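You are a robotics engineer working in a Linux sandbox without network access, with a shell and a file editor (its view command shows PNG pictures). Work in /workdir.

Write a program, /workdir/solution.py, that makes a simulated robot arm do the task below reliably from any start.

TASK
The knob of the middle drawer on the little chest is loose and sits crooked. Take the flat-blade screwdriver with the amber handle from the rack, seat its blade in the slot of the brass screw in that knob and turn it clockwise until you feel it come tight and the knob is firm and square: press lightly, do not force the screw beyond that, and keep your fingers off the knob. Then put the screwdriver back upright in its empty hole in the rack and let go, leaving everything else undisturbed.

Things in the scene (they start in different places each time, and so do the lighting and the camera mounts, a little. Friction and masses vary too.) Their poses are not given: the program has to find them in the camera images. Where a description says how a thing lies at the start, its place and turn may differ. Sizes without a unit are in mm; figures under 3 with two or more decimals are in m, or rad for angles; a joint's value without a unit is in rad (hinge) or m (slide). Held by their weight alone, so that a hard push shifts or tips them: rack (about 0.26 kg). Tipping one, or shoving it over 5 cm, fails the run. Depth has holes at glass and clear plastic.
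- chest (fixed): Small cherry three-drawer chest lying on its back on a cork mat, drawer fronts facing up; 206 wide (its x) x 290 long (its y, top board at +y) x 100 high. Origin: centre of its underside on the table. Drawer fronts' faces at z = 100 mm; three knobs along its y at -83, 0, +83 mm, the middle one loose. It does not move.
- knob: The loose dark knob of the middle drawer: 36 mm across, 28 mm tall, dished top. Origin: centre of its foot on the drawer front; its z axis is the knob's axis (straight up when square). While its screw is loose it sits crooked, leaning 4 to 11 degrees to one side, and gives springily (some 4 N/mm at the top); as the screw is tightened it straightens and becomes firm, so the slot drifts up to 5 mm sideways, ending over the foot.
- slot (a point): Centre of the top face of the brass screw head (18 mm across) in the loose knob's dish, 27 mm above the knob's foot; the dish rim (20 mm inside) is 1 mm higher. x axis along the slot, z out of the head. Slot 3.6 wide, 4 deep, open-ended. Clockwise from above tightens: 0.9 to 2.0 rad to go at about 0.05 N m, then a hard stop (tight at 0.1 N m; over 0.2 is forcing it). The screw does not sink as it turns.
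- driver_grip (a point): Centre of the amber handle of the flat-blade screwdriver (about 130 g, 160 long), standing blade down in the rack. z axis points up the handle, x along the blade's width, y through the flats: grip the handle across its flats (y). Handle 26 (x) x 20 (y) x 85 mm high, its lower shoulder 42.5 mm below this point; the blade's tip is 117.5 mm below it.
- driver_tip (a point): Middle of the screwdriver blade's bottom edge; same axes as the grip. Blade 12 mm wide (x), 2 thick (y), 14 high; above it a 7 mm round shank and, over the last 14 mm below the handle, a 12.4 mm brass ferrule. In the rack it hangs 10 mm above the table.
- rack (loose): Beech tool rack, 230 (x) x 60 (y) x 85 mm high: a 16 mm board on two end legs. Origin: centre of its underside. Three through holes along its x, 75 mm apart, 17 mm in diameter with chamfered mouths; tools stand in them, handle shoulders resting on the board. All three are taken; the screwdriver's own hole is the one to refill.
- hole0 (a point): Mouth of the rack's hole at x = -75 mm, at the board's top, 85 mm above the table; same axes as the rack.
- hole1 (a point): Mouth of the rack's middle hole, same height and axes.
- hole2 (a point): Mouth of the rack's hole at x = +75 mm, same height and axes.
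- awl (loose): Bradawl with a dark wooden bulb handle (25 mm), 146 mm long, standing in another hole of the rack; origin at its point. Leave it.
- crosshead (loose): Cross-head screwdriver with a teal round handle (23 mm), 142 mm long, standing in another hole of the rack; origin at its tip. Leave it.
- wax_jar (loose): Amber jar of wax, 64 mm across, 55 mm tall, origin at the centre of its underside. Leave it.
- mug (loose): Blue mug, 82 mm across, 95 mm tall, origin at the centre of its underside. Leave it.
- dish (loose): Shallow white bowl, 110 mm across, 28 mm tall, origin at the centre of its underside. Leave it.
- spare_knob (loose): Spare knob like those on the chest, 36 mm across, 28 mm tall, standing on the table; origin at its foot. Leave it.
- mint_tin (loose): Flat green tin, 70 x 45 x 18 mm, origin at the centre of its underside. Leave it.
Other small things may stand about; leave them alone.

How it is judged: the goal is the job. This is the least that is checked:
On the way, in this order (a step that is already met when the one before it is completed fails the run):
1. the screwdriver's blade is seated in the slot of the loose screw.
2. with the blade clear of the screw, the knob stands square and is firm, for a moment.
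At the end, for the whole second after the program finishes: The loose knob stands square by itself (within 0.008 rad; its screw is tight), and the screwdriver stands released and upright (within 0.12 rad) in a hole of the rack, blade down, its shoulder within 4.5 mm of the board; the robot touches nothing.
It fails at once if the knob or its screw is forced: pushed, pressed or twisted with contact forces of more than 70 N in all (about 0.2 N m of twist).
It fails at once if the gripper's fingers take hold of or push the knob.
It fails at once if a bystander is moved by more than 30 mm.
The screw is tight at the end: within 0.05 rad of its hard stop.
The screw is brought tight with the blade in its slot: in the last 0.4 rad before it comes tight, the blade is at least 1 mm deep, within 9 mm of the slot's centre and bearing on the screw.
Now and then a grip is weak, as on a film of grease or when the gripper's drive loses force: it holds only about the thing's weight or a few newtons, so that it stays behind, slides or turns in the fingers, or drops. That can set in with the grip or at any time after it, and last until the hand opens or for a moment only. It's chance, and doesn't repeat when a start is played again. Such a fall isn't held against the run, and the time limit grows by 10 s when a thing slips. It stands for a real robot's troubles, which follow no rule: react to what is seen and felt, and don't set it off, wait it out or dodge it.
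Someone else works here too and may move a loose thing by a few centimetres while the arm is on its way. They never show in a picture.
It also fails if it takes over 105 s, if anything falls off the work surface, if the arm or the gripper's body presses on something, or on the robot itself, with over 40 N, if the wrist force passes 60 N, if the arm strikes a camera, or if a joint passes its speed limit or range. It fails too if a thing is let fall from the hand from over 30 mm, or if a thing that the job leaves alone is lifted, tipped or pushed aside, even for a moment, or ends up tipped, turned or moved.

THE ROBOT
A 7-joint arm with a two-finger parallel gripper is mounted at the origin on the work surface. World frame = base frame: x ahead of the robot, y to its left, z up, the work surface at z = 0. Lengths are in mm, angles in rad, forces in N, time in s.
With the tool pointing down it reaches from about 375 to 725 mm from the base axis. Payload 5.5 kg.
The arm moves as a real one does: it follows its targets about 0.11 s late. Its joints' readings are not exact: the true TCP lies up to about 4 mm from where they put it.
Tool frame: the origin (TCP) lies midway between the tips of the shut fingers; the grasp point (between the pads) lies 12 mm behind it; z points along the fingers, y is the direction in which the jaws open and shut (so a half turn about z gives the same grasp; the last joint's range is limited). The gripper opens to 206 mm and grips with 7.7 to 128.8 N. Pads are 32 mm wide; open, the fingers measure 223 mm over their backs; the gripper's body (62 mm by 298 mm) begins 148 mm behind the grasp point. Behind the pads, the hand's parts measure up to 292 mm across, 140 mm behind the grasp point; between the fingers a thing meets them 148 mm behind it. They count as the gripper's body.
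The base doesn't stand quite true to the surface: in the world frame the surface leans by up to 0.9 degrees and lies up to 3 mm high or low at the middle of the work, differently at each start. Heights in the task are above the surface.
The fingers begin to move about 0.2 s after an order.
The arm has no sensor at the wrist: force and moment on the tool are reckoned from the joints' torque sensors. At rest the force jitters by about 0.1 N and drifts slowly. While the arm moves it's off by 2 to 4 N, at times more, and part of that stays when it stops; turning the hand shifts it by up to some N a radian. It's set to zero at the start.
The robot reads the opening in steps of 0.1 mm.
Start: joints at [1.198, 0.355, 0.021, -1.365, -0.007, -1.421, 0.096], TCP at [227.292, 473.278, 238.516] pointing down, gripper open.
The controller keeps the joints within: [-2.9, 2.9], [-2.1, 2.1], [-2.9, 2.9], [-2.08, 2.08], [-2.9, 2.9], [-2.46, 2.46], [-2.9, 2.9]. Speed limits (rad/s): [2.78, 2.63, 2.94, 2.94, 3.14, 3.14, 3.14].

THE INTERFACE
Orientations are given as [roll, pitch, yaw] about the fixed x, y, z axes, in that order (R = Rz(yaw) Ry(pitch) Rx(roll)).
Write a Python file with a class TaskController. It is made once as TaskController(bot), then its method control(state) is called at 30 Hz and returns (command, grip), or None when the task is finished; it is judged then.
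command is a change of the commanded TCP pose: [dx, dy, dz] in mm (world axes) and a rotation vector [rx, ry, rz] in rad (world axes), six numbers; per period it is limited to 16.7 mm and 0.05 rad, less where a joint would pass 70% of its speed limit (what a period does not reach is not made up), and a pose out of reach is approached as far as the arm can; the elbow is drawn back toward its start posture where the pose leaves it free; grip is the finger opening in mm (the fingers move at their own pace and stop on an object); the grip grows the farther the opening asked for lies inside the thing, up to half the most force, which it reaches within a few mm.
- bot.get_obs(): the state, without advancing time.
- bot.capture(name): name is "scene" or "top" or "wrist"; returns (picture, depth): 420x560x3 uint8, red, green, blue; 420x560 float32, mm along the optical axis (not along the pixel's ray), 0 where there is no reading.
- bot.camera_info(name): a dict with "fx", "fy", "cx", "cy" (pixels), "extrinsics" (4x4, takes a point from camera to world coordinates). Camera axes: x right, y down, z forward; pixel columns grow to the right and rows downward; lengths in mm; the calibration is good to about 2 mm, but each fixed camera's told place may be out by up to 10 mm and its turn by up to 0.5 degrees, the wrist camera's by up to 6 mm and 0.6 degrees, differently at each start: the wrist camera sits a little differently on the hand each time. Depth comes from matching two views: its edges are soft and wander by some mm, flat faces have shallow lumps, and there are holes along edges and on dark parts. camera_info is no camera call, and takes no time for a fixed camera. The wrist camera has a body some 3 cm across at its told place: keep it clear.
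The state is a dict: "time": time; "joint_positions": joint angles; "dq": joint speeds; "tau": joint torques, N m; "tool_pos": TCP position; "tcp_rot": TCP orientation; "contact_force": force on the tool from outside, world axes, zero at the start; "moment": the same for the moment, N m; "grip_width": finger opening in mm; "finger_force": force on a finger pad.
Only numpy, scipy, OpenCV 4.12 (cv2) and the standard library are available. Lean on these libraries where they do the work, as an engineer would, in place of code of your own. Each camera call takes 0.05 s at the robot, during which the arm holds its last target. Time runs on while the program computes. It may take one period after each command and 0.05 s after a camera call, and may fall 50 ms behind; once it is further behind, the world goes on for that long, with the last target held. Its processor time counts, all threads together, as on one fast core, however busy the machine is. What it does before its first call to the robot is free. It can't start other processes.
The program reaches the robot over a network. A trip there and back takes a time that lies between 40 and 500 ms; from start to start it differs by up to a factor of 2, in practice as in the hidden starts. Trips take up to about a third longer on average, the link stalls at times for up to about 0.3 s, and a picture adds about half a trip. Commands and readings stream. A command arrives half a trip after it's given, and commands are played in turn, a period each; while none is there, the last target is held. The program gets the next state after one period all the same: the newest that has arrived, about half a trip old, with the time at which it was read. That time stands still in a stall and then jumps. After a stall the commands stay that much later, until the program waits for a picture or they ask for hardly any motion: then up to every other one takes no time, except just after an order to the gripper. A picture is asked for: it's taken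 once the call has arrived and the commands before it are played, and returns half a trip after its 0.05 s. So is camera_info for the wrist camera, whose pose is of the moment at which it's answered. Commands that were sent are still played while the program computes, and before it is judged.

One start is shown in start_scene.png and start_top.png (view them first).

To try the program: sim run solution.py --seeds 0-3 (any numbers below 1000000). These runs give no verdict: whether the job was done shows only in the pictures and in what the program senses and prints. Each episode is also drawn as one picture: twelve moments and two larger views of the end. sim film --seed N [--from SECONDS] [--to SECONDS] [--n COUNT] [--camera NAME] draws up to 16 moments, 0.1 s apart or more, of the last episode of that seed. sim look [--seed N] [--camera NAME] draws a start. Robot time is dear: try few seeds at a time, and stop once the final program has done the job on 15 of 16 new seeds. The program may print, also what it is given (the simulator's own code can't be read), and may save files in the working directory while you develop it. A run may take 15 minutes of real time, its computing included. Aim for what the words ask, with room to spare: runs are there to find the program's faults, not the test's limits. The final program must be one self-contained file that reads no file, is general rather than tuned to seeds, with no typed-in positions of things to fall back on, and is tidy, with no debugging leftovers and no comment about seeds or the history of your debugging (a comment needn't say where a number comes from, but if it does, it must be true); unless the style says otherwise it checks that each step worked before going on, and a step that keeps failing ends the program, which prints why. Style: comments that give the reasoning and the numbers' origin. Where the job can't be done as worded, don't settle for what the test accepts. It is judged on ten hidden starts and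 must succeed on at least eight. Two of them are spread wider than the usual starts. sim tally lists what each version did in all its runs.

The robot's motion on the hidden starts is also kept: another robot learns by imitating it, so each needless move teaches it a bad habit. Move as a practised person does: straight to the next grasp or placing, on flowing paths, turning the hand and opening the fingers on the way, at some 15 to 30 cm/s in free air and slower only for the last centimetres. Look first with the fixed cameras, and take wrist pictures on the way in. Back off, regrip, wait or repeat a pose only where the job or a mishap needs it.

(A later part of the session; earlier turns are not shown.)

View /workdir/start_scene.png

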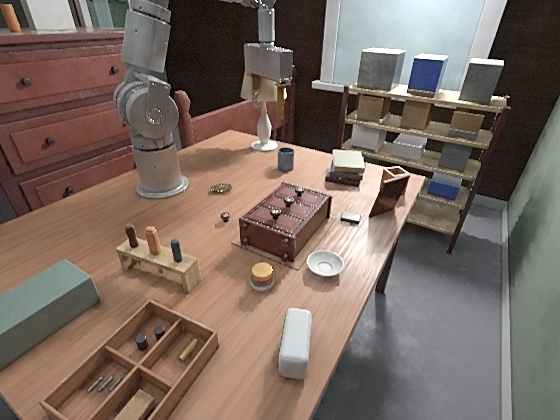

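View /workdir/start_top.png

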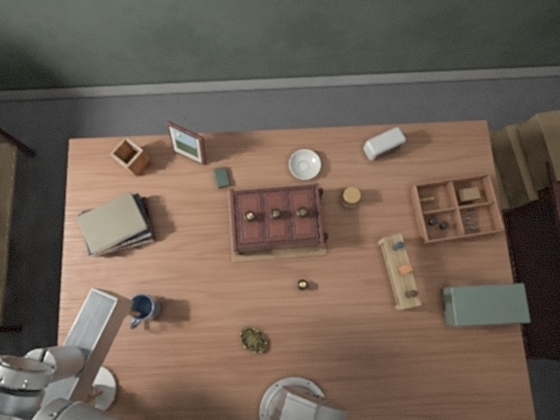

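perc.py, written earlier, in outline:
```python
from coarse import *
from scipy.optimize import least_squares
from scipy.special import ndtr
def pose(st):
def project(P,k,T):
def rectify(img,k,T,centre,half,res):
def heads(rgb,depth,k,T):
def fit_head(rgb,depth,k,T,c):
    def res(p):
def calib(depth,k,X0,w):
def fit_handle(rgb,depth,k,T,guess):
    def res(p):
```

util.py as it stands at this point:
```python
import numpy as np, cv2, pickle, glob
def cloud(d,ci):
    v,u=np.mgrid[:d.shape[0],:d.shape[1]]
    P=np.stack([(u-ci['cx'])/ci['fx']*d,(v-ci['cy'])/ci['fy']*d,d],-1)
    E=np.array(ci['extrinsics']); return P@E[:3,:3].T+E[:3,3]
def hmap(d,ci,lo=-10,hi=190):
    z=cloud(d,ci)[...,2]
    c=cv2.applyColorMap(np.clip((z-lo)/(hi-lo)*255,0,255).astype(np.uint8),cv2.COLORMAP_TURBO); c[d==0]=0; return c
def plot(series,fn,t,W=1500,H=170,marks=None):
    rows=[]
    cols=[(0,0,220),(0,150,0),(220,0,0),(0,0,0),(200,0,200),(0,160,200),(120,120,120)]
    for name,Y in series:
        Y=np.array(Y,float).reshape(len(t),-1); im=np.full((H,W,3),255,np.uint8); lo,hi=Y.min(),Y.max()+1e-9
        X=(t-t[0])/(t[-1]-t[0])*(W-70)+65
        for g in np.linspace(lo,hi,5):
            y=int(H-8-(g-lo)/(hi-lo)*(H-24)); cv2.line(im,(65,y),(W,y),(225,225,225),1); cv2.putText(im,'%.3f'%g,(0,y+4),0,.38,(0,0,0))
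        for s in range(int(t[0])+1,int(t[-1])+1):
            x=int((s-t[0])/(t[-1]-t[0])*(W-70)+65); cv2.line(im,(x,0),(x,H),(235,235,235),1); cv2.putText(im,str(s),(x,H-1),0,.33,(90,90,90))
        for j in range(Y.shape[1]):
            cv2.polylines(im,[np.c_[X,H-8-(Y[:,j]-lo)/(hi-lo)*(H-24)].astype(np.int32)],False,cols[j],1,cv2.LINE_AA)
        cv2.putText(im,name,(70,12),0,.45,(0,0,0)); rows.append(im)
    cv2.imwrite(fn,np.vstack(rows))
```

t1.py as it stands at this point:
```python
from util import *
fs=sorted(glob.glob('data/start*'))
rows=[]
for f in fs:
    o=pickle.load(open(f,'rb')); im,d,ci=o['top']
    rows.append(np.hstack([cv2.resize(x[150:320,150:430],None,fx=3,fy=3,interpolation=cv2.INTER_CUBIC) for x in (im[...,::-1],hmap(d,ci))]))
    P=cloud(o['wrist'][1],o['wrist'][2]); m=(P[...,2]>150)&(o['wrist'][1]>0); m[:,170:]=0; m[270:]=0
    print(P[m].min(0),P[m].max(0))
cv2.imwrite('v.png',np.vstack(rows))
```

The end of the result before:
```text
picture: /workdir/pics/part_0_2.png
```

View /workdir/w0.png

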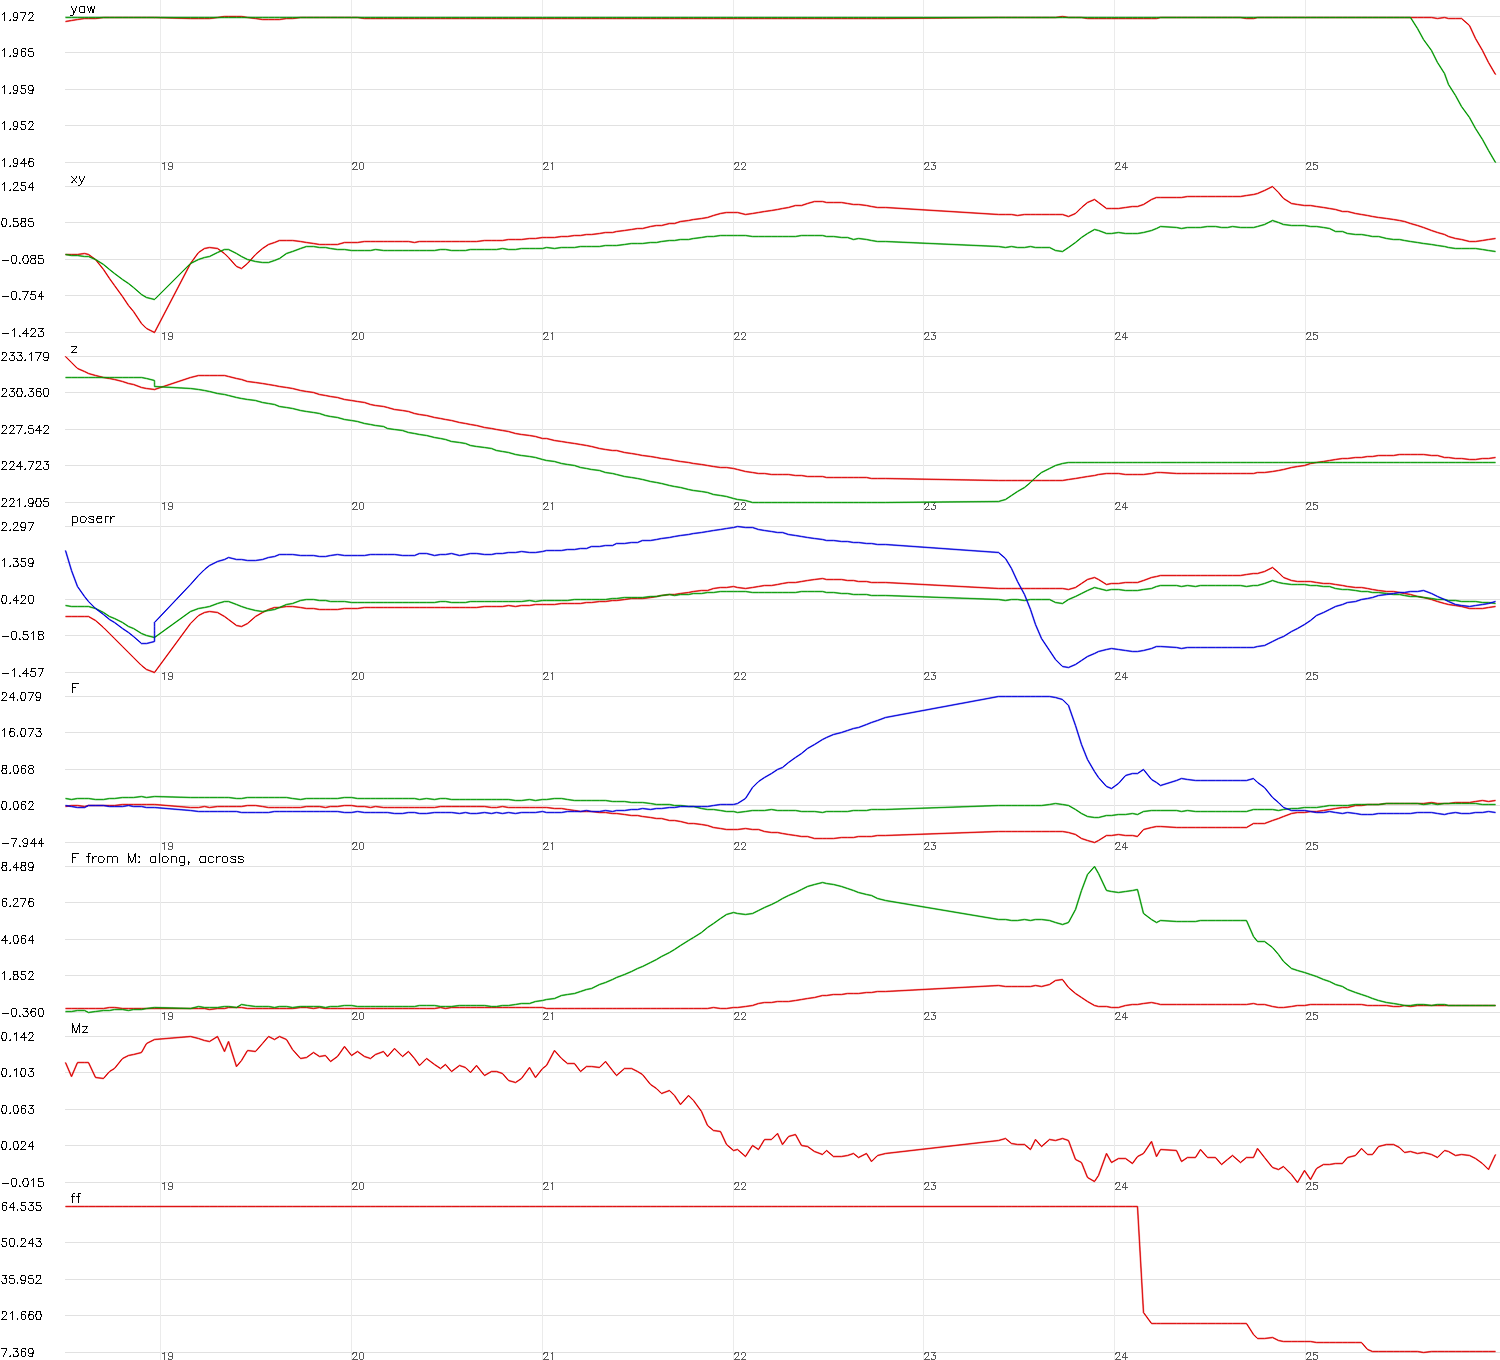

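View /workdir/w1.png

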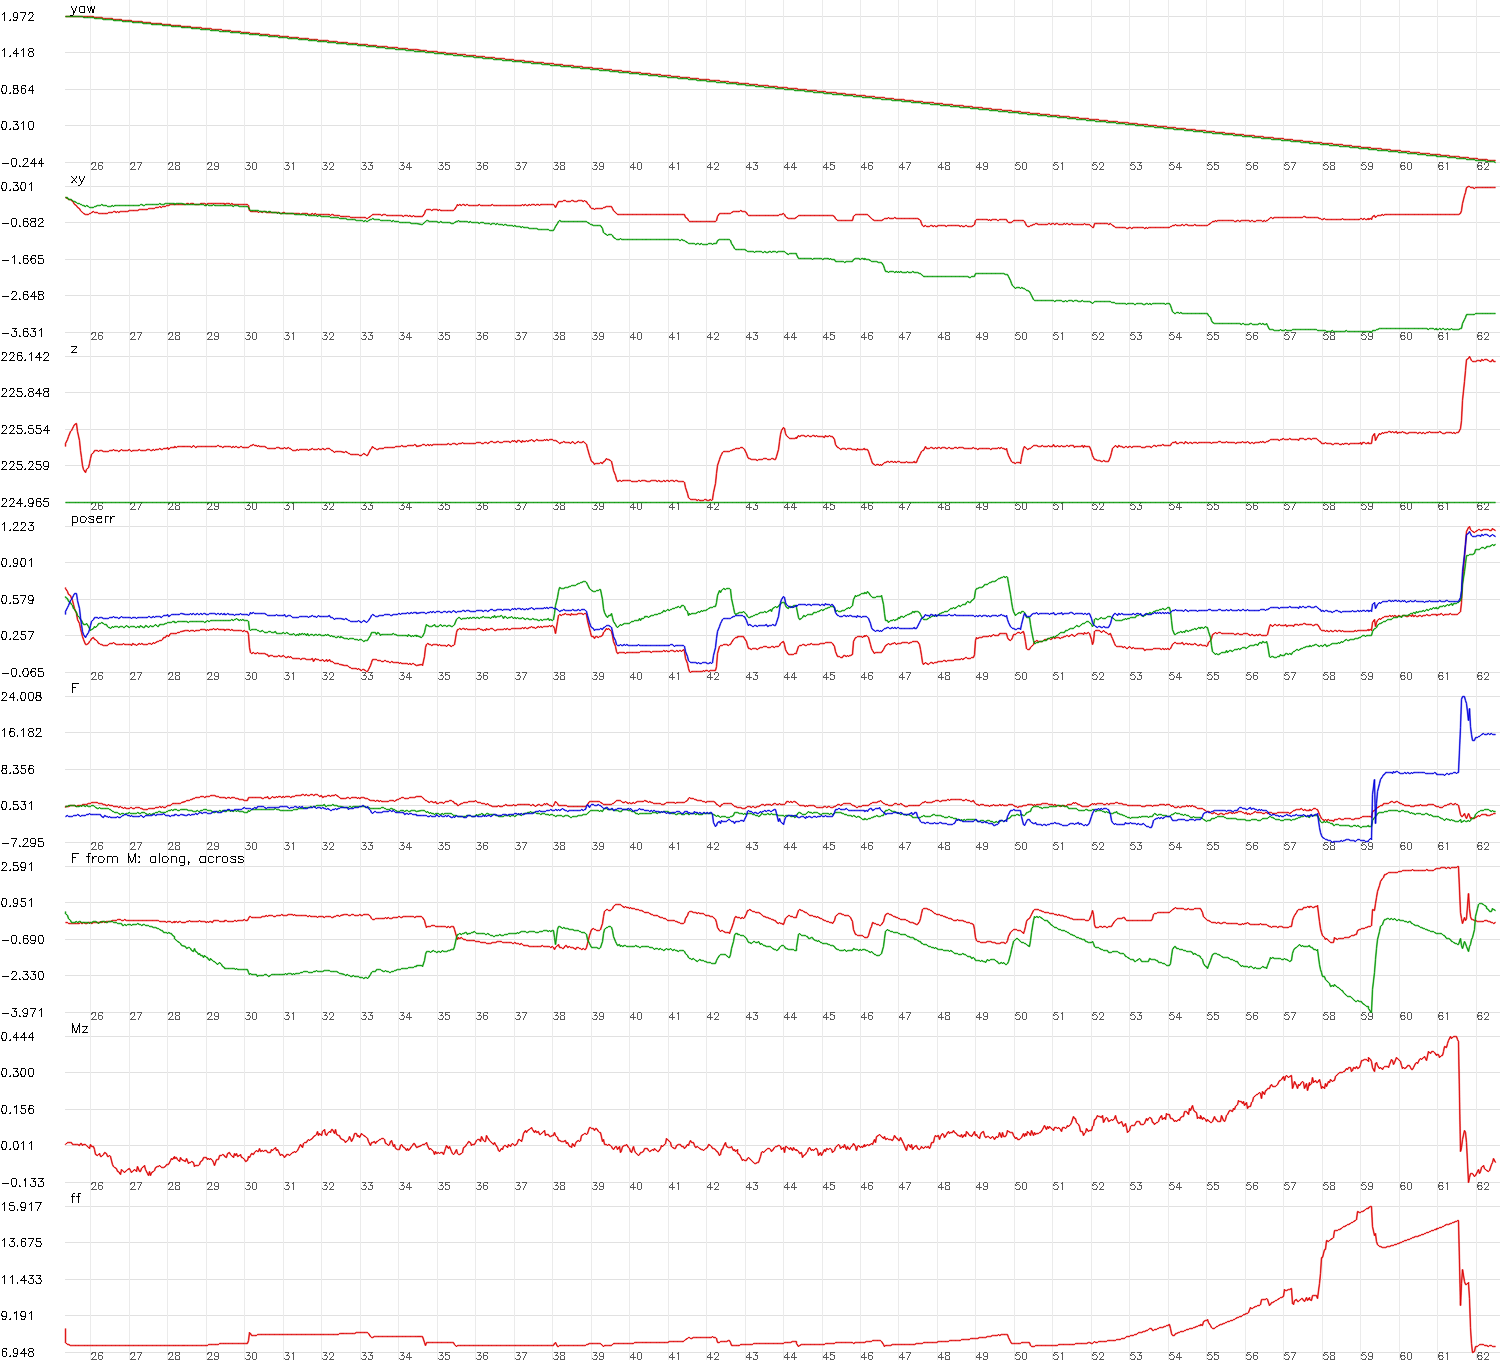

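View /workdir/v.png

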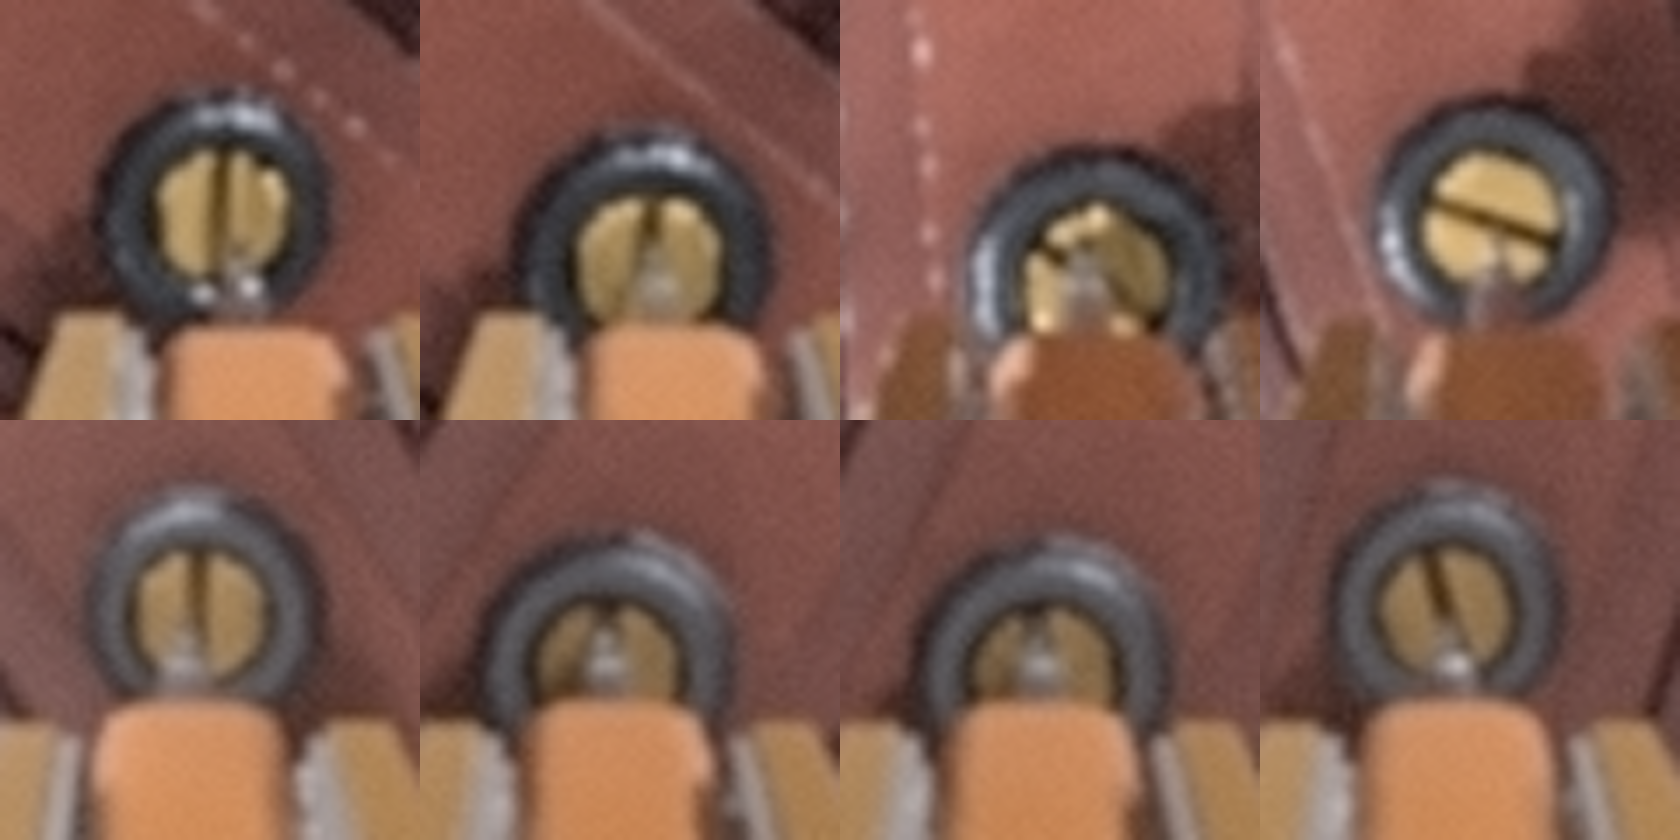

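```bash
cd /workdir; cat > t9.py <<'E'
from perc import *
import pickle,glob,time
np.set_printoptions(precision=3,suppress=True,linewidth=150)
for f in sorted(glob.glob('data/p3*')):
    log,pics=pickle.load(open(f,'rb')); X0=np.linalg.inv(pose(pics[0][4]))@pics[0][3]['extrinsics']
    X=np.mean([calib(p[2],p[3],X0,50) for p in pics[1:3]],0)@X0
    for n,im,d,k,st,p,y in pics[6:]:
        T=pose(st)@X; c=pose(st)[:3,3]+[0,0,-105.5-(35 if n in('hi','after') else -3)]
        r=fit_head(im,d,k,T,c); r=fit_head(im,d,k,T,r[0]); print(n,y,r,in_hand(d,k,X))
    L=[l for l in log if l[3] in('seat','grip2','turn','stop')]
    F=np.array([l[0]['contact_force'] for l in L]); M=np.array([l[0]['moment'] for l in L])
    dF=F[10:]-F[:-10]; dM=M[10:]-M[:-10]; m=np.linalg.norm(dM,axis=1)>.8
    print(np.linalg.lstsq(dF[m],dM[m],rcond=None)[0])
from util import plot
for i,f in enumerate(sorted(glob.glob('data/p2*'))+sorted(glob.glob('data/p1*'))):
    log,pics=pickle.load(open(f,'rb'))
    g=lambda k:np.array([l[0][k] for l in log]); y=np.unwrap(g('tcp_rot')[:,2]); M=g('moment'); Z=M[:,0]+1j*M[:,1]
    A=np.c_[np.exp(1j*y)-np.exp(1j*y[0])]; c=np.linalg.lstsq(A,Z,rcond=None)[0]; print(f,c,np.std(Z),np.std(Z-A@c))
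    A=np.c_[y-y[0]]; c=np.linalg.lstsq(A,Z,rcond=None)[0]; print('   lin',c,np.std(Z-A@c))
    A=np.c_[np.cos(y),np.sin(y),y*0+1]; c=np.linalg.lstsq(A,Z,rcond=None)[0]; print('   cs',c,np.std(Z-A@c))
E
OMP_NUM_THREADS=1 python3 t9.py
```

```text
hi 1.9582298542006735 (array([492.599, 212.875, 121.889]), np.float64(1.9719646933581751), np.float64(9.251363769976797), np.float64(0.8834168505311788)) (array([ -1.733,   0.   , 104.337]), np.float64(0.01342356352703791), np.float64(-3.317313718040179), np.int64(317))
seat 1.971543291093016 (array([493.817, 211.137, 121.085]), np.float64(1.6431155451120205), np.float64(10.75661736776662), np.float64(0.5833844203356955)) (array([ -0.415,   0.   , 104.257]), np.float64(0.02769376120879049), np.float64(-3.6831408567309563), np.int64(269))
tight -0.3284567089069861 (array([488.493, 212.504, 123.385]), np.float64(1.8795955868444798), np.float64(10.482529524185258), np.float64(0.5795504159166102)) (array([ -2.581,   0.   , 102.37 ]), np.float64(0.011198186810829161), np.float64(-3.9024384500102123), np.int64(375))
after -0.6284567089069867 (array([489.693, 212.536, 119.993]), np.float64(0.5965715904615754), np.float64(9.372452978474252), np.float64(0.8823014803663557)) (array([ -1.148,   0.   , 102.199]), np.float64(0.026066482761196788), np.float64(-4.224296829822315), np.int64(368))
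[[ 0.009 -0.35   0.037]
 [ 0.402 -0.004 -0.008]
 [-0.001 -0.004 -0.006]]
hi -0.2755241650495375 (array([466.141,  67.767, 124.907]), np.float64(2.8143187706989665), np.float64(8.947984000344508), np.float64(0.9044733008467)) (array([  1.724,   0.   , 106.363]), np.float64(0.03200904022353752), np.float64(-2.0527951389200236), np.int64(350))
seat 0.9012620608294624 (array([432.064, 129.903, 126.646]), np.float64(1.0280954545749106), np.float64(12.458476084889663), np.float64(0.8476694396848037)) (array([  1.27 ,   0.   , 106.294]), np.float64(0.02701443487176738), np.float64(-1.9177203192958867), np.int64(262))
tight 0.7852620608294621 (array([431.148, 133.042, 127.823]), np.float64(0.8786793808797345), np.float64(12.113793554395233), np.float64(0.832727805155975)) (array([  1.468,   0.   , 106.379]), np.float64(0.028561392151745482), np.float64(-1.9023507545462444), np.int64(351))
after 0.6112620608294617 (array([439.578, 142.31 , 125.489]), np.float64(0.8989797925245662), np.float64(8.790872003485395), np.float64(0.9120132905040684)) (array([  0.121,   0.   , 106.577]), np.float64(0.015683646689939372), np.float64(-1.7299028292595189), np.int64(318))
[[-0.038 -0.355  0.004]
 [ 0.383  0.007  0.011]
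 [ 0.006 -0.007 -0.002]]
data/p2_31007.pkl [-0.074+0.062j] 0.10331440314323735 0.08441850033571308
   lin [-0.05-0.049j] 0.09158187010975162
   cs [-0.083+0.019j -0.041-0.069j  0.114+0.063j] 0.08068968068007268
data/p2_31424.pkl [0.182-0.747j] 0.5234715057727299 0.16019444639735989
   lin [0.47+0.51j] 0.22100949738361472
   cs [ 0.315-0.749j  0.88 +0.262j -0.872+0.178j] 0.15188691290210027
data/p1_30235.pkl [0.053+0.013j] 0.10839637612683511 0.09080413000606488
   lin [-0.002+0.036j] 0.093299270933999
   cs [ 0.038+0.009j -0.004+0.088j  0.003-0.048j] 0.08683967053247094
data/p1_31007.pkl [-0.075+0.081j] 0.12164693407548813 0.08718216673024182
   lin [-0.044-0.028j] 0.11561647599585703
   cs [-0.064+0.075j -0.059-0.067j  0.118+0.04j ] 0.08530716238938751
data/p1_31424.pkl [0.188-0.773j] 0.7999352944754926 0.19169649208940925
   lin [0.362+0.034j] 0.6660077944817338
   cs [ 0.261-0.789j  0.827+0.222j -0.747+0.215j] 0.18040963088789763
```

```bash
cd /workdir; cat > solution.py <<'E'
"""Tighten the chest's loose middle knob with the amber screwdriver and put the tool back.

The top camera finds the knobs and the tools roughly. The wrist camera, calibrated on the
hand's own faces, measures the screw, the handle and the hole on the way in. The twist is
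felt with the finger pads: the wrist moment about the tool's axis drifts by some 0.3 N m a
radian, far more than the 0.05 N m that tell a tight screw from a running one.

Units are mm, rad, N and s. After the first wrist picture, positions are in the table frame:
the world frame, tilted and lifted so that the work surface is z = 0.
"""
import itertools
from collections import deque

import cv2
import numpy as np
from scipy import ndimage
from scipy.optimize import least_squares
from scipy.spatial.transform import Rotation
from scipy.special import comb, ndtr

cv2.setNumThreads(1)
DT = 1 / 30
UP = np.array([0.0, 0.0, 1.0])

# Sizes from the task description.
DRAWER_Z, HEAD_Z, KNOB_PITCH = 100.0, 127.0, 83.0
HEAD_RADIUS, SLOT_WIDTH, SLOT_DEPTH = 9.0, 3.6, 4.0
BOARD_Z, HOLE_PITCH, HOLE_RADIUS = 85.0, 75.0, 8.5
DRIVER_LENGTH, HANDLE_LENGTH, HANDLE_THICKNESS = 160.0, 85.0, 20.0
SHAFT_LENGTH = DRIVER_LENGTH - HANDLE_LENGTH
CAP_Z = BOARD_Z + HANDLE_LENGTH

# The grip.
GRIP_DEPTH = 70.0       # fingertips below the handle's top: a long hold, 15 clear of the board
OPEN = 56.0             # 18 spare on each side of the handle
FIRM = 12.0             # far enough inside the handle for the full 64 N
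PAD_STIFFNESS = 37.0    # pad force per mm asked for inside the handle (measured)
YIELDING_FORCE = 10.0   # the handle slides at some 15 N: caps a bump that is felt too late
FEELING_FORCE = 3.0     # holds the tool's 1.3 N, yet a small twist pries the pads apart

# Feeling the screw.
PRY_LEVER = 0.024       # m; twist = pad force times this (the width of the handle's flats)
SIDE_PRY = 1.8          # pad force per N sideways at the blade: 125 of lever over 70 of pad
TIGHT_TWIST = 0.125     # N m; tight is 0.1, forcing is 0.2
SLACK = 0.135           # a 12 x 2 blade turns this far in a 3.6 slot before it bears
FLANGE_BEHIND = 275.0   # the moment is reported about a point this far behind the TCP (measured)


class Failed(Exception):
    """A step cannot be made to work; the program ends and prints why."""


class Slipped(Exception):
    """The screwdriver is no longer in the hand."""


# ---------------------------------------------------------------------------- geometry

def transform(rotation, position):
    T = np.eye(4)
    T[:3, :3], T[:3, 3] = rotation.as_matrix(), position
    return T


def heading(yaw):
    return np.array([np.cos(yaw), np.sin(yaw), 0.0])


def nearest_half_turn(angle, reference):
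    """Slot, blade and jaws look the same after a half turn: take the one nearest `reference`."""
    return reference + (angle - reference + np.pi / 2) % np.pi - np.pi / 2


def bearing(vector):
    return np.arctan2(vector[1], vector[0])


def fit_plane(points, tolerances):
    """Coefficients of z = a x + b y + c, dropping outliers in ever narrower bands."""
    A = np.c_[points[:, :2], np.ones(len(points))]
    plane = np.array([0.0, 0.0, np.median(points[:, 2])])
    for tolerance in tolerances:
        near = np.abs(A @ plane - points[:, 2]) < tolerance
        plane = np.linalg.lstsq(A[near], points[near, 2], rcond=None)[0]
    return plane


class View:
    """A picture with its camera's pose in some frame; `points` is NaN where depth is missing."""

    def __init__(self, picture, depth, lens, pose):
        self.picture, self.depth, self.lens, self.pose = picture, depth, lens, pose
        v, u = np.indices(depth.shape, dtype=np.float32)
        z = np.where(depth > 0, depth, np.float32(np.nan))
        rays = cv2.merge([(u - np.float32(lens["cx"])) / np.float32(lens["fx"]) * z,
                          (v - np.float32(lens["cy"])) / np.float32(lens["fy"]) * z, z])
        self.points = cv2.transform(rays, pose[:3])

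    def moved(self, T):
        return View(self.picture, self.depth, self.lens, T @ self.pose)

    def plan(self, centre, half, step):
        """Resample onto a level square about `centre`: (colour, height seen, x, y offsets)."""
        x, y = np.meshgrid(*2 * [np.arange(-half, half + step / 2, step)])
        c = (np.dstack([x, y, 0 * x]) + centre - self.pose[:3, 3]) @ self.pose[:3, :3]
        u = (c[..., 0] / c[..., 2] * self.lens["fx"] + self.lens["cx"]).astype(np.float32)
        v = (c[..., 1] / c[..., 2] * self.lens["fy"] + self.lens["cy"]).astype(np.float32)
        colour = cv2.remap(self.picture, u, v, cv2.INTER_CUBIC).astype(np.float32)
        height = cv2.remap(np.ascontiguousarray(self.points[..., 2]), u, v, cv2.INTER_NEAREST,
                           borderValue=np.nan)
        return colour, height, x, y


def disc(inner, outer, step=1.0):
    """A filter kernel that averages over a ring."""
    r = np.hypot(*np.meshgrid(*2 * [np.arange(-outer, outer + step / 2, step)]))
    ring = ((r >= inner) & (r <= outer)).astype(np.float32)
    return ring / ring.sum()


# -------------------------------------------------------------------------- perception

def survey(view):
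    """From the top camera: the three knobs in order, the amber handle and the rack's yaw.

    Knobs (128 high) and handles (150 to 170) stand out as small peaks, in rows of three.
    """
    P = view.points
    reach = np.hypot(P[..., 0], P[..., 1])
    bench = (reach > 200) & (reach < 900) & (P[..., 0] > 0)
    a, b, c = fit_plane(P[bench & (np.abs(P[..., 2]) < 40)][::7], (20, 10, 5))
    height = P[..., 2] - (a * P[..., 0] + b * P[..., 1] + c)
    labels, _ = ndimage.label(bench & (height > 114) & (height < 200))
    knobs, handles = [], []
    for label, box in enumerate(ndimage.find_objects(labels), 1):
        blob = labels[box] == label
        if 8 <= blob.sum() <= 300:
            top = blob & (height[box] >= np.median(height[box][blob]))
            red, _, blue = np.median(view.picture[box][top], axis=0)
            peak = np.r_[P[box][top, :2].mean(0), red - blue]
            (knobs if np.percentile(height[box][blob], 90) < 137 else handles).append(peak)

    def row(peaks, pitch):
        def misfit(three):
            first, middle, last = (p[:2] for p in three)
            return (np.linalg.norm((first + last) / 2 - middle)
                    + abs(np.linalg.norm(last - first) - 2 * pitch))
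        best = min(itertools.permutations(peaks, 3), key=misfit, default=None)
        return np.array(best) if best is not None and misfit(best) < 30 else None

    knobs, handles = row(knobs, KNOB_PITCH), row(handles, HOLE_PITCH)
    if knobs is None or handles is None:
        return None
    amber = handles[np.argmax(handles[:, 2])]
    return (np.c_[knobs[:, :2], [HEAD_Z] * 3], np.r_[amber[:2], CAP_Z],
            bearing(handles[2] - handles[0]))


def hand_correction(view, opening):
    """The motion that lays the empty hand, as seen in the tool frame, onto its known faces.

    The body's side is at x = 31 and the fingers' edges at x = 16 (half of the given widths);
    the pads are at half the opening, and the fingers above them 2.5 farther out (measured).
    An error along z is left: it cancels, as tool and screw are measured by the same camera.
    """
    Q = view.points[view.points[..., 2] < 0].astype(float)
    Q = Q[(Q[:, 2] > -140) | (np.arange(len(Q)) % 25 == 0)]    # thin out the near, dense body
    x, y, z = Q.T
    pads = (z > -75) & (z < -15) & (x > -15) & (x < 5)
    D = np.eye(4)
    D[0, 3] = 31 - np.median(x[z < -175])
    D[1, 3] = -(np.median(y[pads & (y > 0)]) + np.median(y[pads & (y < 0)])) / 2
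    for tolerance in (2.0, 1.0, 0.8):
        P = Q @ D[:3, :3].T + D[:3, 3]
        x, y, z = P.T
        outside = np.abs(y) - opening / 2
        faces = [((z < -175) & (np.abs(y) < 45), 0, 31 - x),
                 ((z > -115) & (z < -20) & (outside > 4) & (outside < 7.5), 0, 16 - x),
                 ((z > -75) & (z < -15) & (x > -8) & (x < 10), 1, np.sign(y) * (0.1 - outside)),
                 ((z > -135) & (z < -92) & (x < 11), 1, np.sign(y) * (2.6 - outside))]
        rows, gaps = [], []
        for on_face, axis, gap in faces:
            on_face &= np.abs(gap) < tolerance
            normal = np.eye(3)[axis]
            rows.append(np.c_[np.tile(normal[:2], (on_face.sum(), 1)), np.cross(P[on_face], normal)])
            gaps.append(gap[on_face])
        s = np.linalg.lstsq(np.vstack(rows), np.concatenate(gaps), rcond=None)[0]
        D = transform(Rotation.from_rotvec(s[2:]), [s[0], s[1], 0]) @ D
    return D


def table_frame(view, knob):
    """World-to-table transform, from the plane of the drawer fronts around the knob."""
    P = view.points[::2, ::2].reshape(-1, 3)
    P = P[(np.linalg.norm(P[:, :2] - knob[:2], axis=1) < 130) & (np.abs(P[:, 2] - DRAWER_Z) < 15)]
    if len(P) < 1000:
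        raise Failed("the wrist camera does not see the chest")
    a, b, c = fit_plane(P.astype(float), (6, 3, 1.5))
    rotation = Rotation.align_vectors([UP], [[-a, -b, 1.0]])[0]
    on_plane = np.r_[knob[:2], a * knob[0] + b * knob[1] + c]
    return transform(rotation, np.r_[knob[:2], DRAWER_Z] - rotation.apply(on_plane))


def find_screw(view, guess, radius, blade=None):
    """Centre of the brass head within `radius` of `guess`, and its slot's yaw; or None.

    `blade` = (tip, yaw) says where the held screwdriver hides part of the head.
    """
    def brassiness(centre, half, step):
        colour, height, x, y = view.plan(centre, half, step)
        seen = ~ndimage.binary_dilation(height > centre[2] + 25, iterations=int(1.5 / step))
        if blade is not None:
            tip, yaw = blade
            eye = view.pose[:3, 3]
            shade = eye + (tip - eye) * (eye[2] - centre[2]) / (eye[2] - tip[2]) - centre
            along = (x - shade[0]) * np.cos(yaw) + (y - shade[1]) * np.sin(yaw)
            across = (y - shade[1]) * np.cos(yaw) - (x - shade[0]) * np.sin(yaw)
            seen &= np.abs(across) > np.select([along < 3, along < 8], [5.5, 2.5], -1)
        return colour @ np.float32([1, 1, -1.3]), height, seen, x, y

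    # Roughly: a bright disc inside the knob's dark ring.
    brass, _, seen, x, y = brassiness(guess, radius + 17, 1.0)

    def mean(kernel):
        weight = seen.astype(np.float32)
        return cv2.filter2D(brass * weight, -1, kernel) / (cv2.filter2D(weight, -1, kernel) + 0.05)
    contrast = np.where(np.hypot(x, y) <= radius, mean(disc(0, 8)) - 2 * mean(disc(11, 16)), -np.inf)
    best = np.argmax(contrast)
    centre = guess + [x.flat[best], y.flat[best], 0]

    # Finely: a disc with a band across it. The band's shading depends on the light, so it is free.
    _, height, seen, x, y = brassiness(centre, 8, 1.0)
    on_head = seen & (np.hypot(x, y) < 8) & (np.abs(height - centre[2]) < 10)
    if on_head.sum() < 40:
        return None
    centre[2] = np.percentile(height[on_head], 60)     # the slot pulls the median down
    brass, _, seen, x, y = brassiness(centre, 12, 0.6)
    seen &= np.hypot(x, y) < 12
    brass, x, y = brass[seen], x[seen], y[seen]

    def misfit(p):
        dx, dy, yaw, size = x - p[0], y - p[1], p[2], p[3]
        along, across = dx * np.cos(yaw) + dy * np.sin(yaw), dy * np.cos(yaw) - dx * np.sin(yaw)
        head = ndtr((size - np.hypot(dx, dy)) / 0.8)
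        band = head * ndtr((SLOT_WIDTH / 2 - np.abs(across)) / 0.8)
        A = np.c_[np.ones_like(x), head, band, band * across, band * along, band * along ** 2]
        return A @ np.linalg.solve(A.T @ A + 1e-6 * np.eye(6), A.T @ brass) - brass

    yaw = min(np.arange(0, np.pi, 0.2), key=lambda a: np.sum(misfit([0, 0, a, HEAD_RADIUS]) ** 2))
    fit = least_squares(misfit, [0, 0, yaw, HEAD_RADIUS], x_scale=[1, 1, 0.1, 1], max_nfev=10)
    if np.var(fit.fun) > 0.25 * np.var(brass) or abs(fit.x[3] - HEAD_RADIUS) > 1.3:
        return None
    return centre + [fit.x[0], fit.x[1], 0], fit.x[2]


def find_handle(view, guess, radius):
    """Centre of the amber handle's top, standing in the rack, and its yaw; or None."""
    P, colour = view.points, view.picture.astype(np.int16)
    # The other two handles end 15 lower or more, and neither is this orange.
    cap = ((np.abs(P[..., 2] - CAP_Z) < 9) & (colour[..., 0] - colour[..., 2] > 0.3 * colour[..., 0])
           & (np.hypot(P[..., 0] - guess[0], P[..., 1] - guess[1]) < radius))
    # Next to the fingers, keep only what is flat: their edges cross this height steeply.
    filled = np.nan_to_num(P[..., 2], nan=CAP_Z)
    cap &= cv2.morphologyEx(filled, cv2.MORPH_GRADIENT, np.ones((5, 5))) < 4.5
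    labels, count = ndimage.label(cap)
    if count == 0:
        return None
    blob = P[labels == 1 + np.argmax(np.bincount(labels.ravel())[1:])]
    if len(blob) < 60:
        return None
    centre = np.r_[blob[:, :2].mean(0), np.median(blob[:, 2])]
    _, height, x, y = view.plan(centre, 16, 0.7)
    flat = (np.abs(height - centre[2]) < 4).ravel()
    x, y = x.ravel(), y.ravel()

    def misfit(p):
        dx, dy, yaw = x - p[0], y - p[1], p[2]
        along, across = dx * np.cos(yaw) + dy * np.sin(yaw), dy * np.cos(yaw) - dx * np.sin(yaw)
        return ndtr(p[3] - np.abs(along)) * ndtr(p[4] - np.abs(across)) - flat

    # The handle ends in a smaller cap, whose top shows as about 20 x 15 in depth.
    yaw = min(np.arange(0, np.pi, 0.2), key=lambda a: np.sum(misfit([0, 0, a, 10, 7.5]) ** 2))
    p = least_squares(misfit, [0, 0, yaw, 10, 7.5], x_scale=[1, 1, 0.1, 1, 1], max_nfev=10).x
    return centre + [p[0], p[1], 0], p[2] + (np.pi / 2 if p[4] > p[3] else 0)


def find_hole(view, guess, radius):
    """Mouth of the rack's empty hole within `radius` of `guess`; or None."""
    guess = np.r_[guess[:2], BOARD_Z]
    _, height, x, y = view.plan(guess, radius + 22, 1.0)
    board = (np.abs(height - BOARD_Z) < 5).astype(np.float32)
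    sunk = (~(height > BOARD_Z - 5)).astype(np.float32)        # deeper, or too dark to read
    inner, around = disc(0, 6), disc(12, 22)
    score = (cv2.filter2D(sunk, -1, inner) + 0.5 * cv2.filter2D(board, -1, around)
             - 2 * cv2.filter2D(sunk, -1, around))
    score[np.hypot(x, y) > radius] = -np.inf
    best = np.argmax(score)
    if score.flat[best] < 1.0:
        return None
    distance = np.hypot(x - x.flat[best], y - y.flat[best])
    z = np.median(height[(board > 0) & (distance > 12) & (distance < 25)])
    centre = np.r_[guess[:2] + [x.flat[best], y.flat[best]], z]
    _, height, x, y = view.plan(centre, 12, 0.5)
    mouth = ~(height > z - 3) & (np.hypot(x, y) < HOLE_RADIUS + 3.5)
    return centre + [x[mouth].mean(), y[mouth].mean(), 0]


def find_held_driver(view):
    """The blade's tip in the tool frame and the tool's pitch between the pads; or None.

    The pads fix everything else. The camera sees the handle's top and its near narrow side.
    """
    P = view.points.reshape(-1, 3)
    P = P[(np.abs(P[:, 1]) < 5) & (np.abs(P[:, 0]) < 45) & (P[:, 2] > -110) & (P[:, 2] < 75)]
    if len(P) < 200:
        return None
    P = P[:, [0, 2]].astype(float)
    top = np.percentile(P[:, 1], 15)
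    pitch = 0.0
    for _ in range(3):
        # u runs across the handle and w down it.
        u, w = (P @ [[np.cos(pitch), np.sin(pitch)], [-np.sin(pitch), np.cos(pitch)]]).T
        top = np.median(w[np.abs(w - np.percentile(w, 20)) < 3])
        # Below 14 the cap has ended; beyond 55 the depth blurs into the background.
        side = (w > top + 14) & (w < top + 55) & (u > np.median(u[np.abs(w - top) < 3]))
        if side.sum() < 40:
            return None
        slope, offset = np.polyfit(w[side] - top - 35, u[side], 1)
        pitch += np.arctan(slope)
    middle = offset - 11.4      # the side shows this far from the cap's centre in depth (measured)
    tip = np.array([middle * np.cos(pitch) + (top + DRIVER_LENGTH) * np.sin(pitch), 0,
                    (top + DRIVER_LENGTH) * np.cos(pitch) - middle * np.sin(pitch)])
    return tip, pitch
E
cat > t10.py <<'E'
from solution import *
import pickle,glob,time
np.set_printoptions(precision=3,suppress=True,linewidth=170)
def pose(st): return transform(Rotation.from_euler('xyz',st['tcp_rot']),st['tool_pos'])
for f in sorted(glob.glob('data/start*')):
    o=pickle.load(open(f,'rb')); im,d,k=o['top']; t=time.time(); r=survey(View(im,d,k,k['extrinsics'])); print(r[0][1],r[1:],time.time()-t)
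for f in sorted(glob.glob('data/p[123]*')):
    print(f)
    log,pics=pickle.load(open(f,'rb')); X0=np.linalg.inv(pose(pics[0][4]))@pics[0][3]['extrinsics']
    n,im,d,k,st,p,y=pics[1]; t=time.time()
    X=hand_correction(View(im,d,k,X0),st['grip_width'])@X0
    g=np.r_[p[:2],127]+([40,0,0] if 'p1' not in f else 0)
    L=table_frame(View(im,d,k,pose(st)@X),g); print(time.time()-t,Rotation.from_matrix(L[:3,:3]).as_rotvec())
    for n,im,d,k,st,p,y in pics[1:]:
        t=time.time(); T=L@pose(st); v=View(im,d,k,T@X); r=''
        h=find_held_driver(View(im,d,k,X)) if n not in('knob','rack') else None
        if n=='knob': r=find_screw(v,g,30)
        if n in('hi','lo','after','turned'): r=find_screw(v,np.r_[T[:2,3],127],10,(T[:3,:3]@h[0]+T[:3,3],y))
        if n in('rack','pre'): r=find_handle(v,T[:3,3],90)
        if n=='lift': r=find_hole(v,T[:3,3],60)
        print('  ',n,r,h,'%.3f'%(time.time()-t))
E
OMP_NUM_THREADS=1 python3 t10.py | sed 's/np.float64//g;s/array//g'
```

```text
[502.098 220.984 127.   ] (([ 436.767, -183.45 ,  170.   ]), (3.0262773731959163)) 0.034597158432006836
[553.419  36.955 127.   ] (([ 535.516, -271.084,  170.   ]), (-2.9886767522388022)) 0.02104973793029785
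[456.461  82.767 127.   ] (([ 553.913, -301.453,  170.   ]), (-3.1191238482178827)) 0.020692110061645508
[624.886  34.135 127.   ] (([ 399.132, -172.965,  170.   ]), (-3.112026536619367)) 0.022240400314331055
data/p1_30235.pkl
0.028464078903198242 [-0.01  -0.006  0.   ]
   knob (([491.958, 211.916, 126.073]), (1.9346888917067988)) None 0.034
   knob (([493.277, 215.208, 125.503]), (1.9516296672319209)) None 0.029
   knob (([491.922, 214.515, 125.462]), (1.9409468225439763)) None 0.030
   rack (([ 430.71 , -184.53 ,  168.495]), (2.96216036046346)) None 0.032
   rack (([ 428.675, -186.084,  167.865]), (2.8685043112388913)) None 0.031
   rack (([ 428.02 , -184.341,  168.517]), (2.9953001917014617)) None 0.031
data/p1_31007.pkl
0.021702051162719727 [-0.003 -0.02   0.   ]
   knob (([465.09 ,  67.176, 125.846]), (2.8541474031266216)) None 0.026
   knob (([466.114,  67.648, 125.796]), (2.873716847126842)) None 0.029
   knob (([466.174,  67.403, 125.837]), (2.860610299473716)) None 0.026
   rack (([ 561.555, -321.15 ,  172.497]), (2.824526037523977)) None 0.028
   rack (([ 561.21 , -324.049,  171.974]), (3.0092454374483477)) None 0.030
   rack (([ 559.919, -319.954,  171.989]), (3.0669154031140495)) None 0.029
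data/p1_31424.pkl
0.02043604850769043 [-0.015 -0.008  0.   ]
   knob (([620.185,  33.167, 125.938]), (1.6178779866610509)) None 0.026
   knob (([621.871,  34.77 , 125.98 ]), (1.651645528732772)) None 0.027
   knob (([622.053,  34.332, 126.4  ]), (1.6724745900258924)) None 0.027
   rack (([ 393.213, -173.404,  168.327]), (0.43659166589792153)) None 0.029
   rack (([ 391.996, -175.044,  168.46 ]), (0.4000961771106148)) None 0.030
   rack (([ 391.446, -173.675,  168.172]), (0.45334910061266653)) None 0.031
data/p2_31007.pkl
0.023108720779418945 [ 0.003 -0.021  0.   ]
   knob (([466.922,  70.128, 125.81 ]), (2.865866507976981)) None 0.029
   rack (([ 562.478, -322.184,  169.367]), (2.9366431710699703)) None 0.030
   pre (([ 562.178, -323.446,  169.641]), (2.903053236011783)) (([  0.127,   0.   , 102.788]), (0.006506978854499691)) 0.035
   grip  (([ -2.157,   0.   , 104.155]), (-0.013007144536076915)) 0.008
   lift [ 562.599 -322.254   85.013] (([ -2.154,   0.   , 104.308]), (-0.011932747242452963)) 0.020
   hi (([465.903,  66.805, 127.406]), (2.8374779733221844)) (([ -1.319,   0.   , 104.114]), (-0.004990826668151001)) 0.034
   lo (([465.598,  67.649, 126.949]), (2.7513540518604245)) (([ -2.795,   0.   , 104.141]), (-0.014213668937642983)) 0.032
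   turned (([466.264,  69.267, 127.037]), (2.8827802023448665)) (([ -2.121,   0.   , 104.055]), (-0.013228694974393048)) 0.033
data/p2_31424.pkl
0.020570993423461914 [-0.014 -0.009  0.   ]
   knob (([620.185,  34.456, 125.693]), (1.6509670233224925)) None 0.029
   rack (([ 393.967, -170.946,  168.687]), (0.46312549669845127)) None 0.030
   pre (([ 393.253, -173.114,  169.054]), (0.39795465912704664)) (([ -1.496,   0.   , 104.752]), (0.001806862283027446)) 0.038
   grip  (([ -1.251,   0.   , 104.424]), (0.011503226745013638)) 0.011
   lift [ 392.526 -171.817   84.063] (([ -0.557,   0.   , 104.443]), (0.016154630312713397)) 0.023
   hi (([620.686,  31.827, 127.313]), (1.659326492859829)) (([ -1.299,   0.   , 104.542]), (0.009824584661883566)) 0.030
   lo (([620.167,  33.143, 126.072]), (1.5970829045194959)) (([ -1.444,   0.   , 104.59 ]), (0.009028175394147448)) 0.041
   turned (([621.063,  34.077, 125.914]), (3.046299708842572)) (([ -2.697,   0.   , 104.586]), (0.0018336157523093375)) 0.033
data/p3_30235.pkl
0.019916057586669922 [-0.011 -0.007  0.   ]
   knob (([492.667, 215.637, 125.941]), (1.9566217867900892)) None 0.024
   rack (([ 432.579, -182.306,  169.961]), (3.044396611841983)) None 0.029
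   pre (([ 431.019, -185.028,  170.445]), (2.9828571792931124)) (([ -1.175,   0.   , 103.488]), (0.013974317557672783)) 0.044
   grip  (([ -2.572,   0.   , 104.34 ]), (-0.0018821219575748504)) 0.017
   lift [ 430.543 -181.704   85.028] (([ -0.756,   0.   , 104.342]), (0.011803014628960443)) 0.019
   hi (([492.534, 213.391, 126.931]), (1.8912525069534383)) (([ -1.205,   0.   , 104.375]), (0.0050018706476640485)) 0.032
   seat  (([ -2.595,   0.   , 104.275]), (-0.0038392080645116046)) 0.008
   tight  (([ -2.107,   0.   , 102.279]), (0.0026117047247282603)) 0.008
   after (([489.624, 212.568, 126.764]), (0.6104286089912405)) (([ -0.83 ,   0.   , 102.029]), (0.01660457743154989)) 0.030
data/p3_31007.pkl
0.01996779441833496 [ 0.003 -0.021  0.   ]
   knob (([466.922,  70.128, 125.81 ]), (2.865866507976981)) None 0.029
   rack (([ 562.478, -322.184,  169.367]), (2.9366431710699703)) None 0.032
   pre (([ 562.178, -323.446,  169.641]), (2.903053236011783)) (([  0.127,   0.   , 102.788]), (0.006506978854499691)) 0.035
   grip  (([ -2.153,   0.   , 104.293]), (-0.012878194440463517)) 0.008
   lift [ 570.049 -330.399   85.   ] (([  2.286,   0.   , 106.584]), (0.021697262277248868)) 0.019
   hi (([466.061,  67.733, 127.457]), (2.7991305467598124)) (([  4.004,   0.   , 106.403]), (0.03702846313767245)) 0.031
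   seat  (([  2.982,   0.   , 106.384]), (0.02671809461373985)) 0.009
   tight  (([  3.302,   0.   , 106.433]), (0.030113728652008922)) 0.007
   after (([439.206, 142.548, 126.979]), (0.826426790384155)) (([  2.636,   0.   , 106.672]), (0.02242626064587924)) 0.033
```

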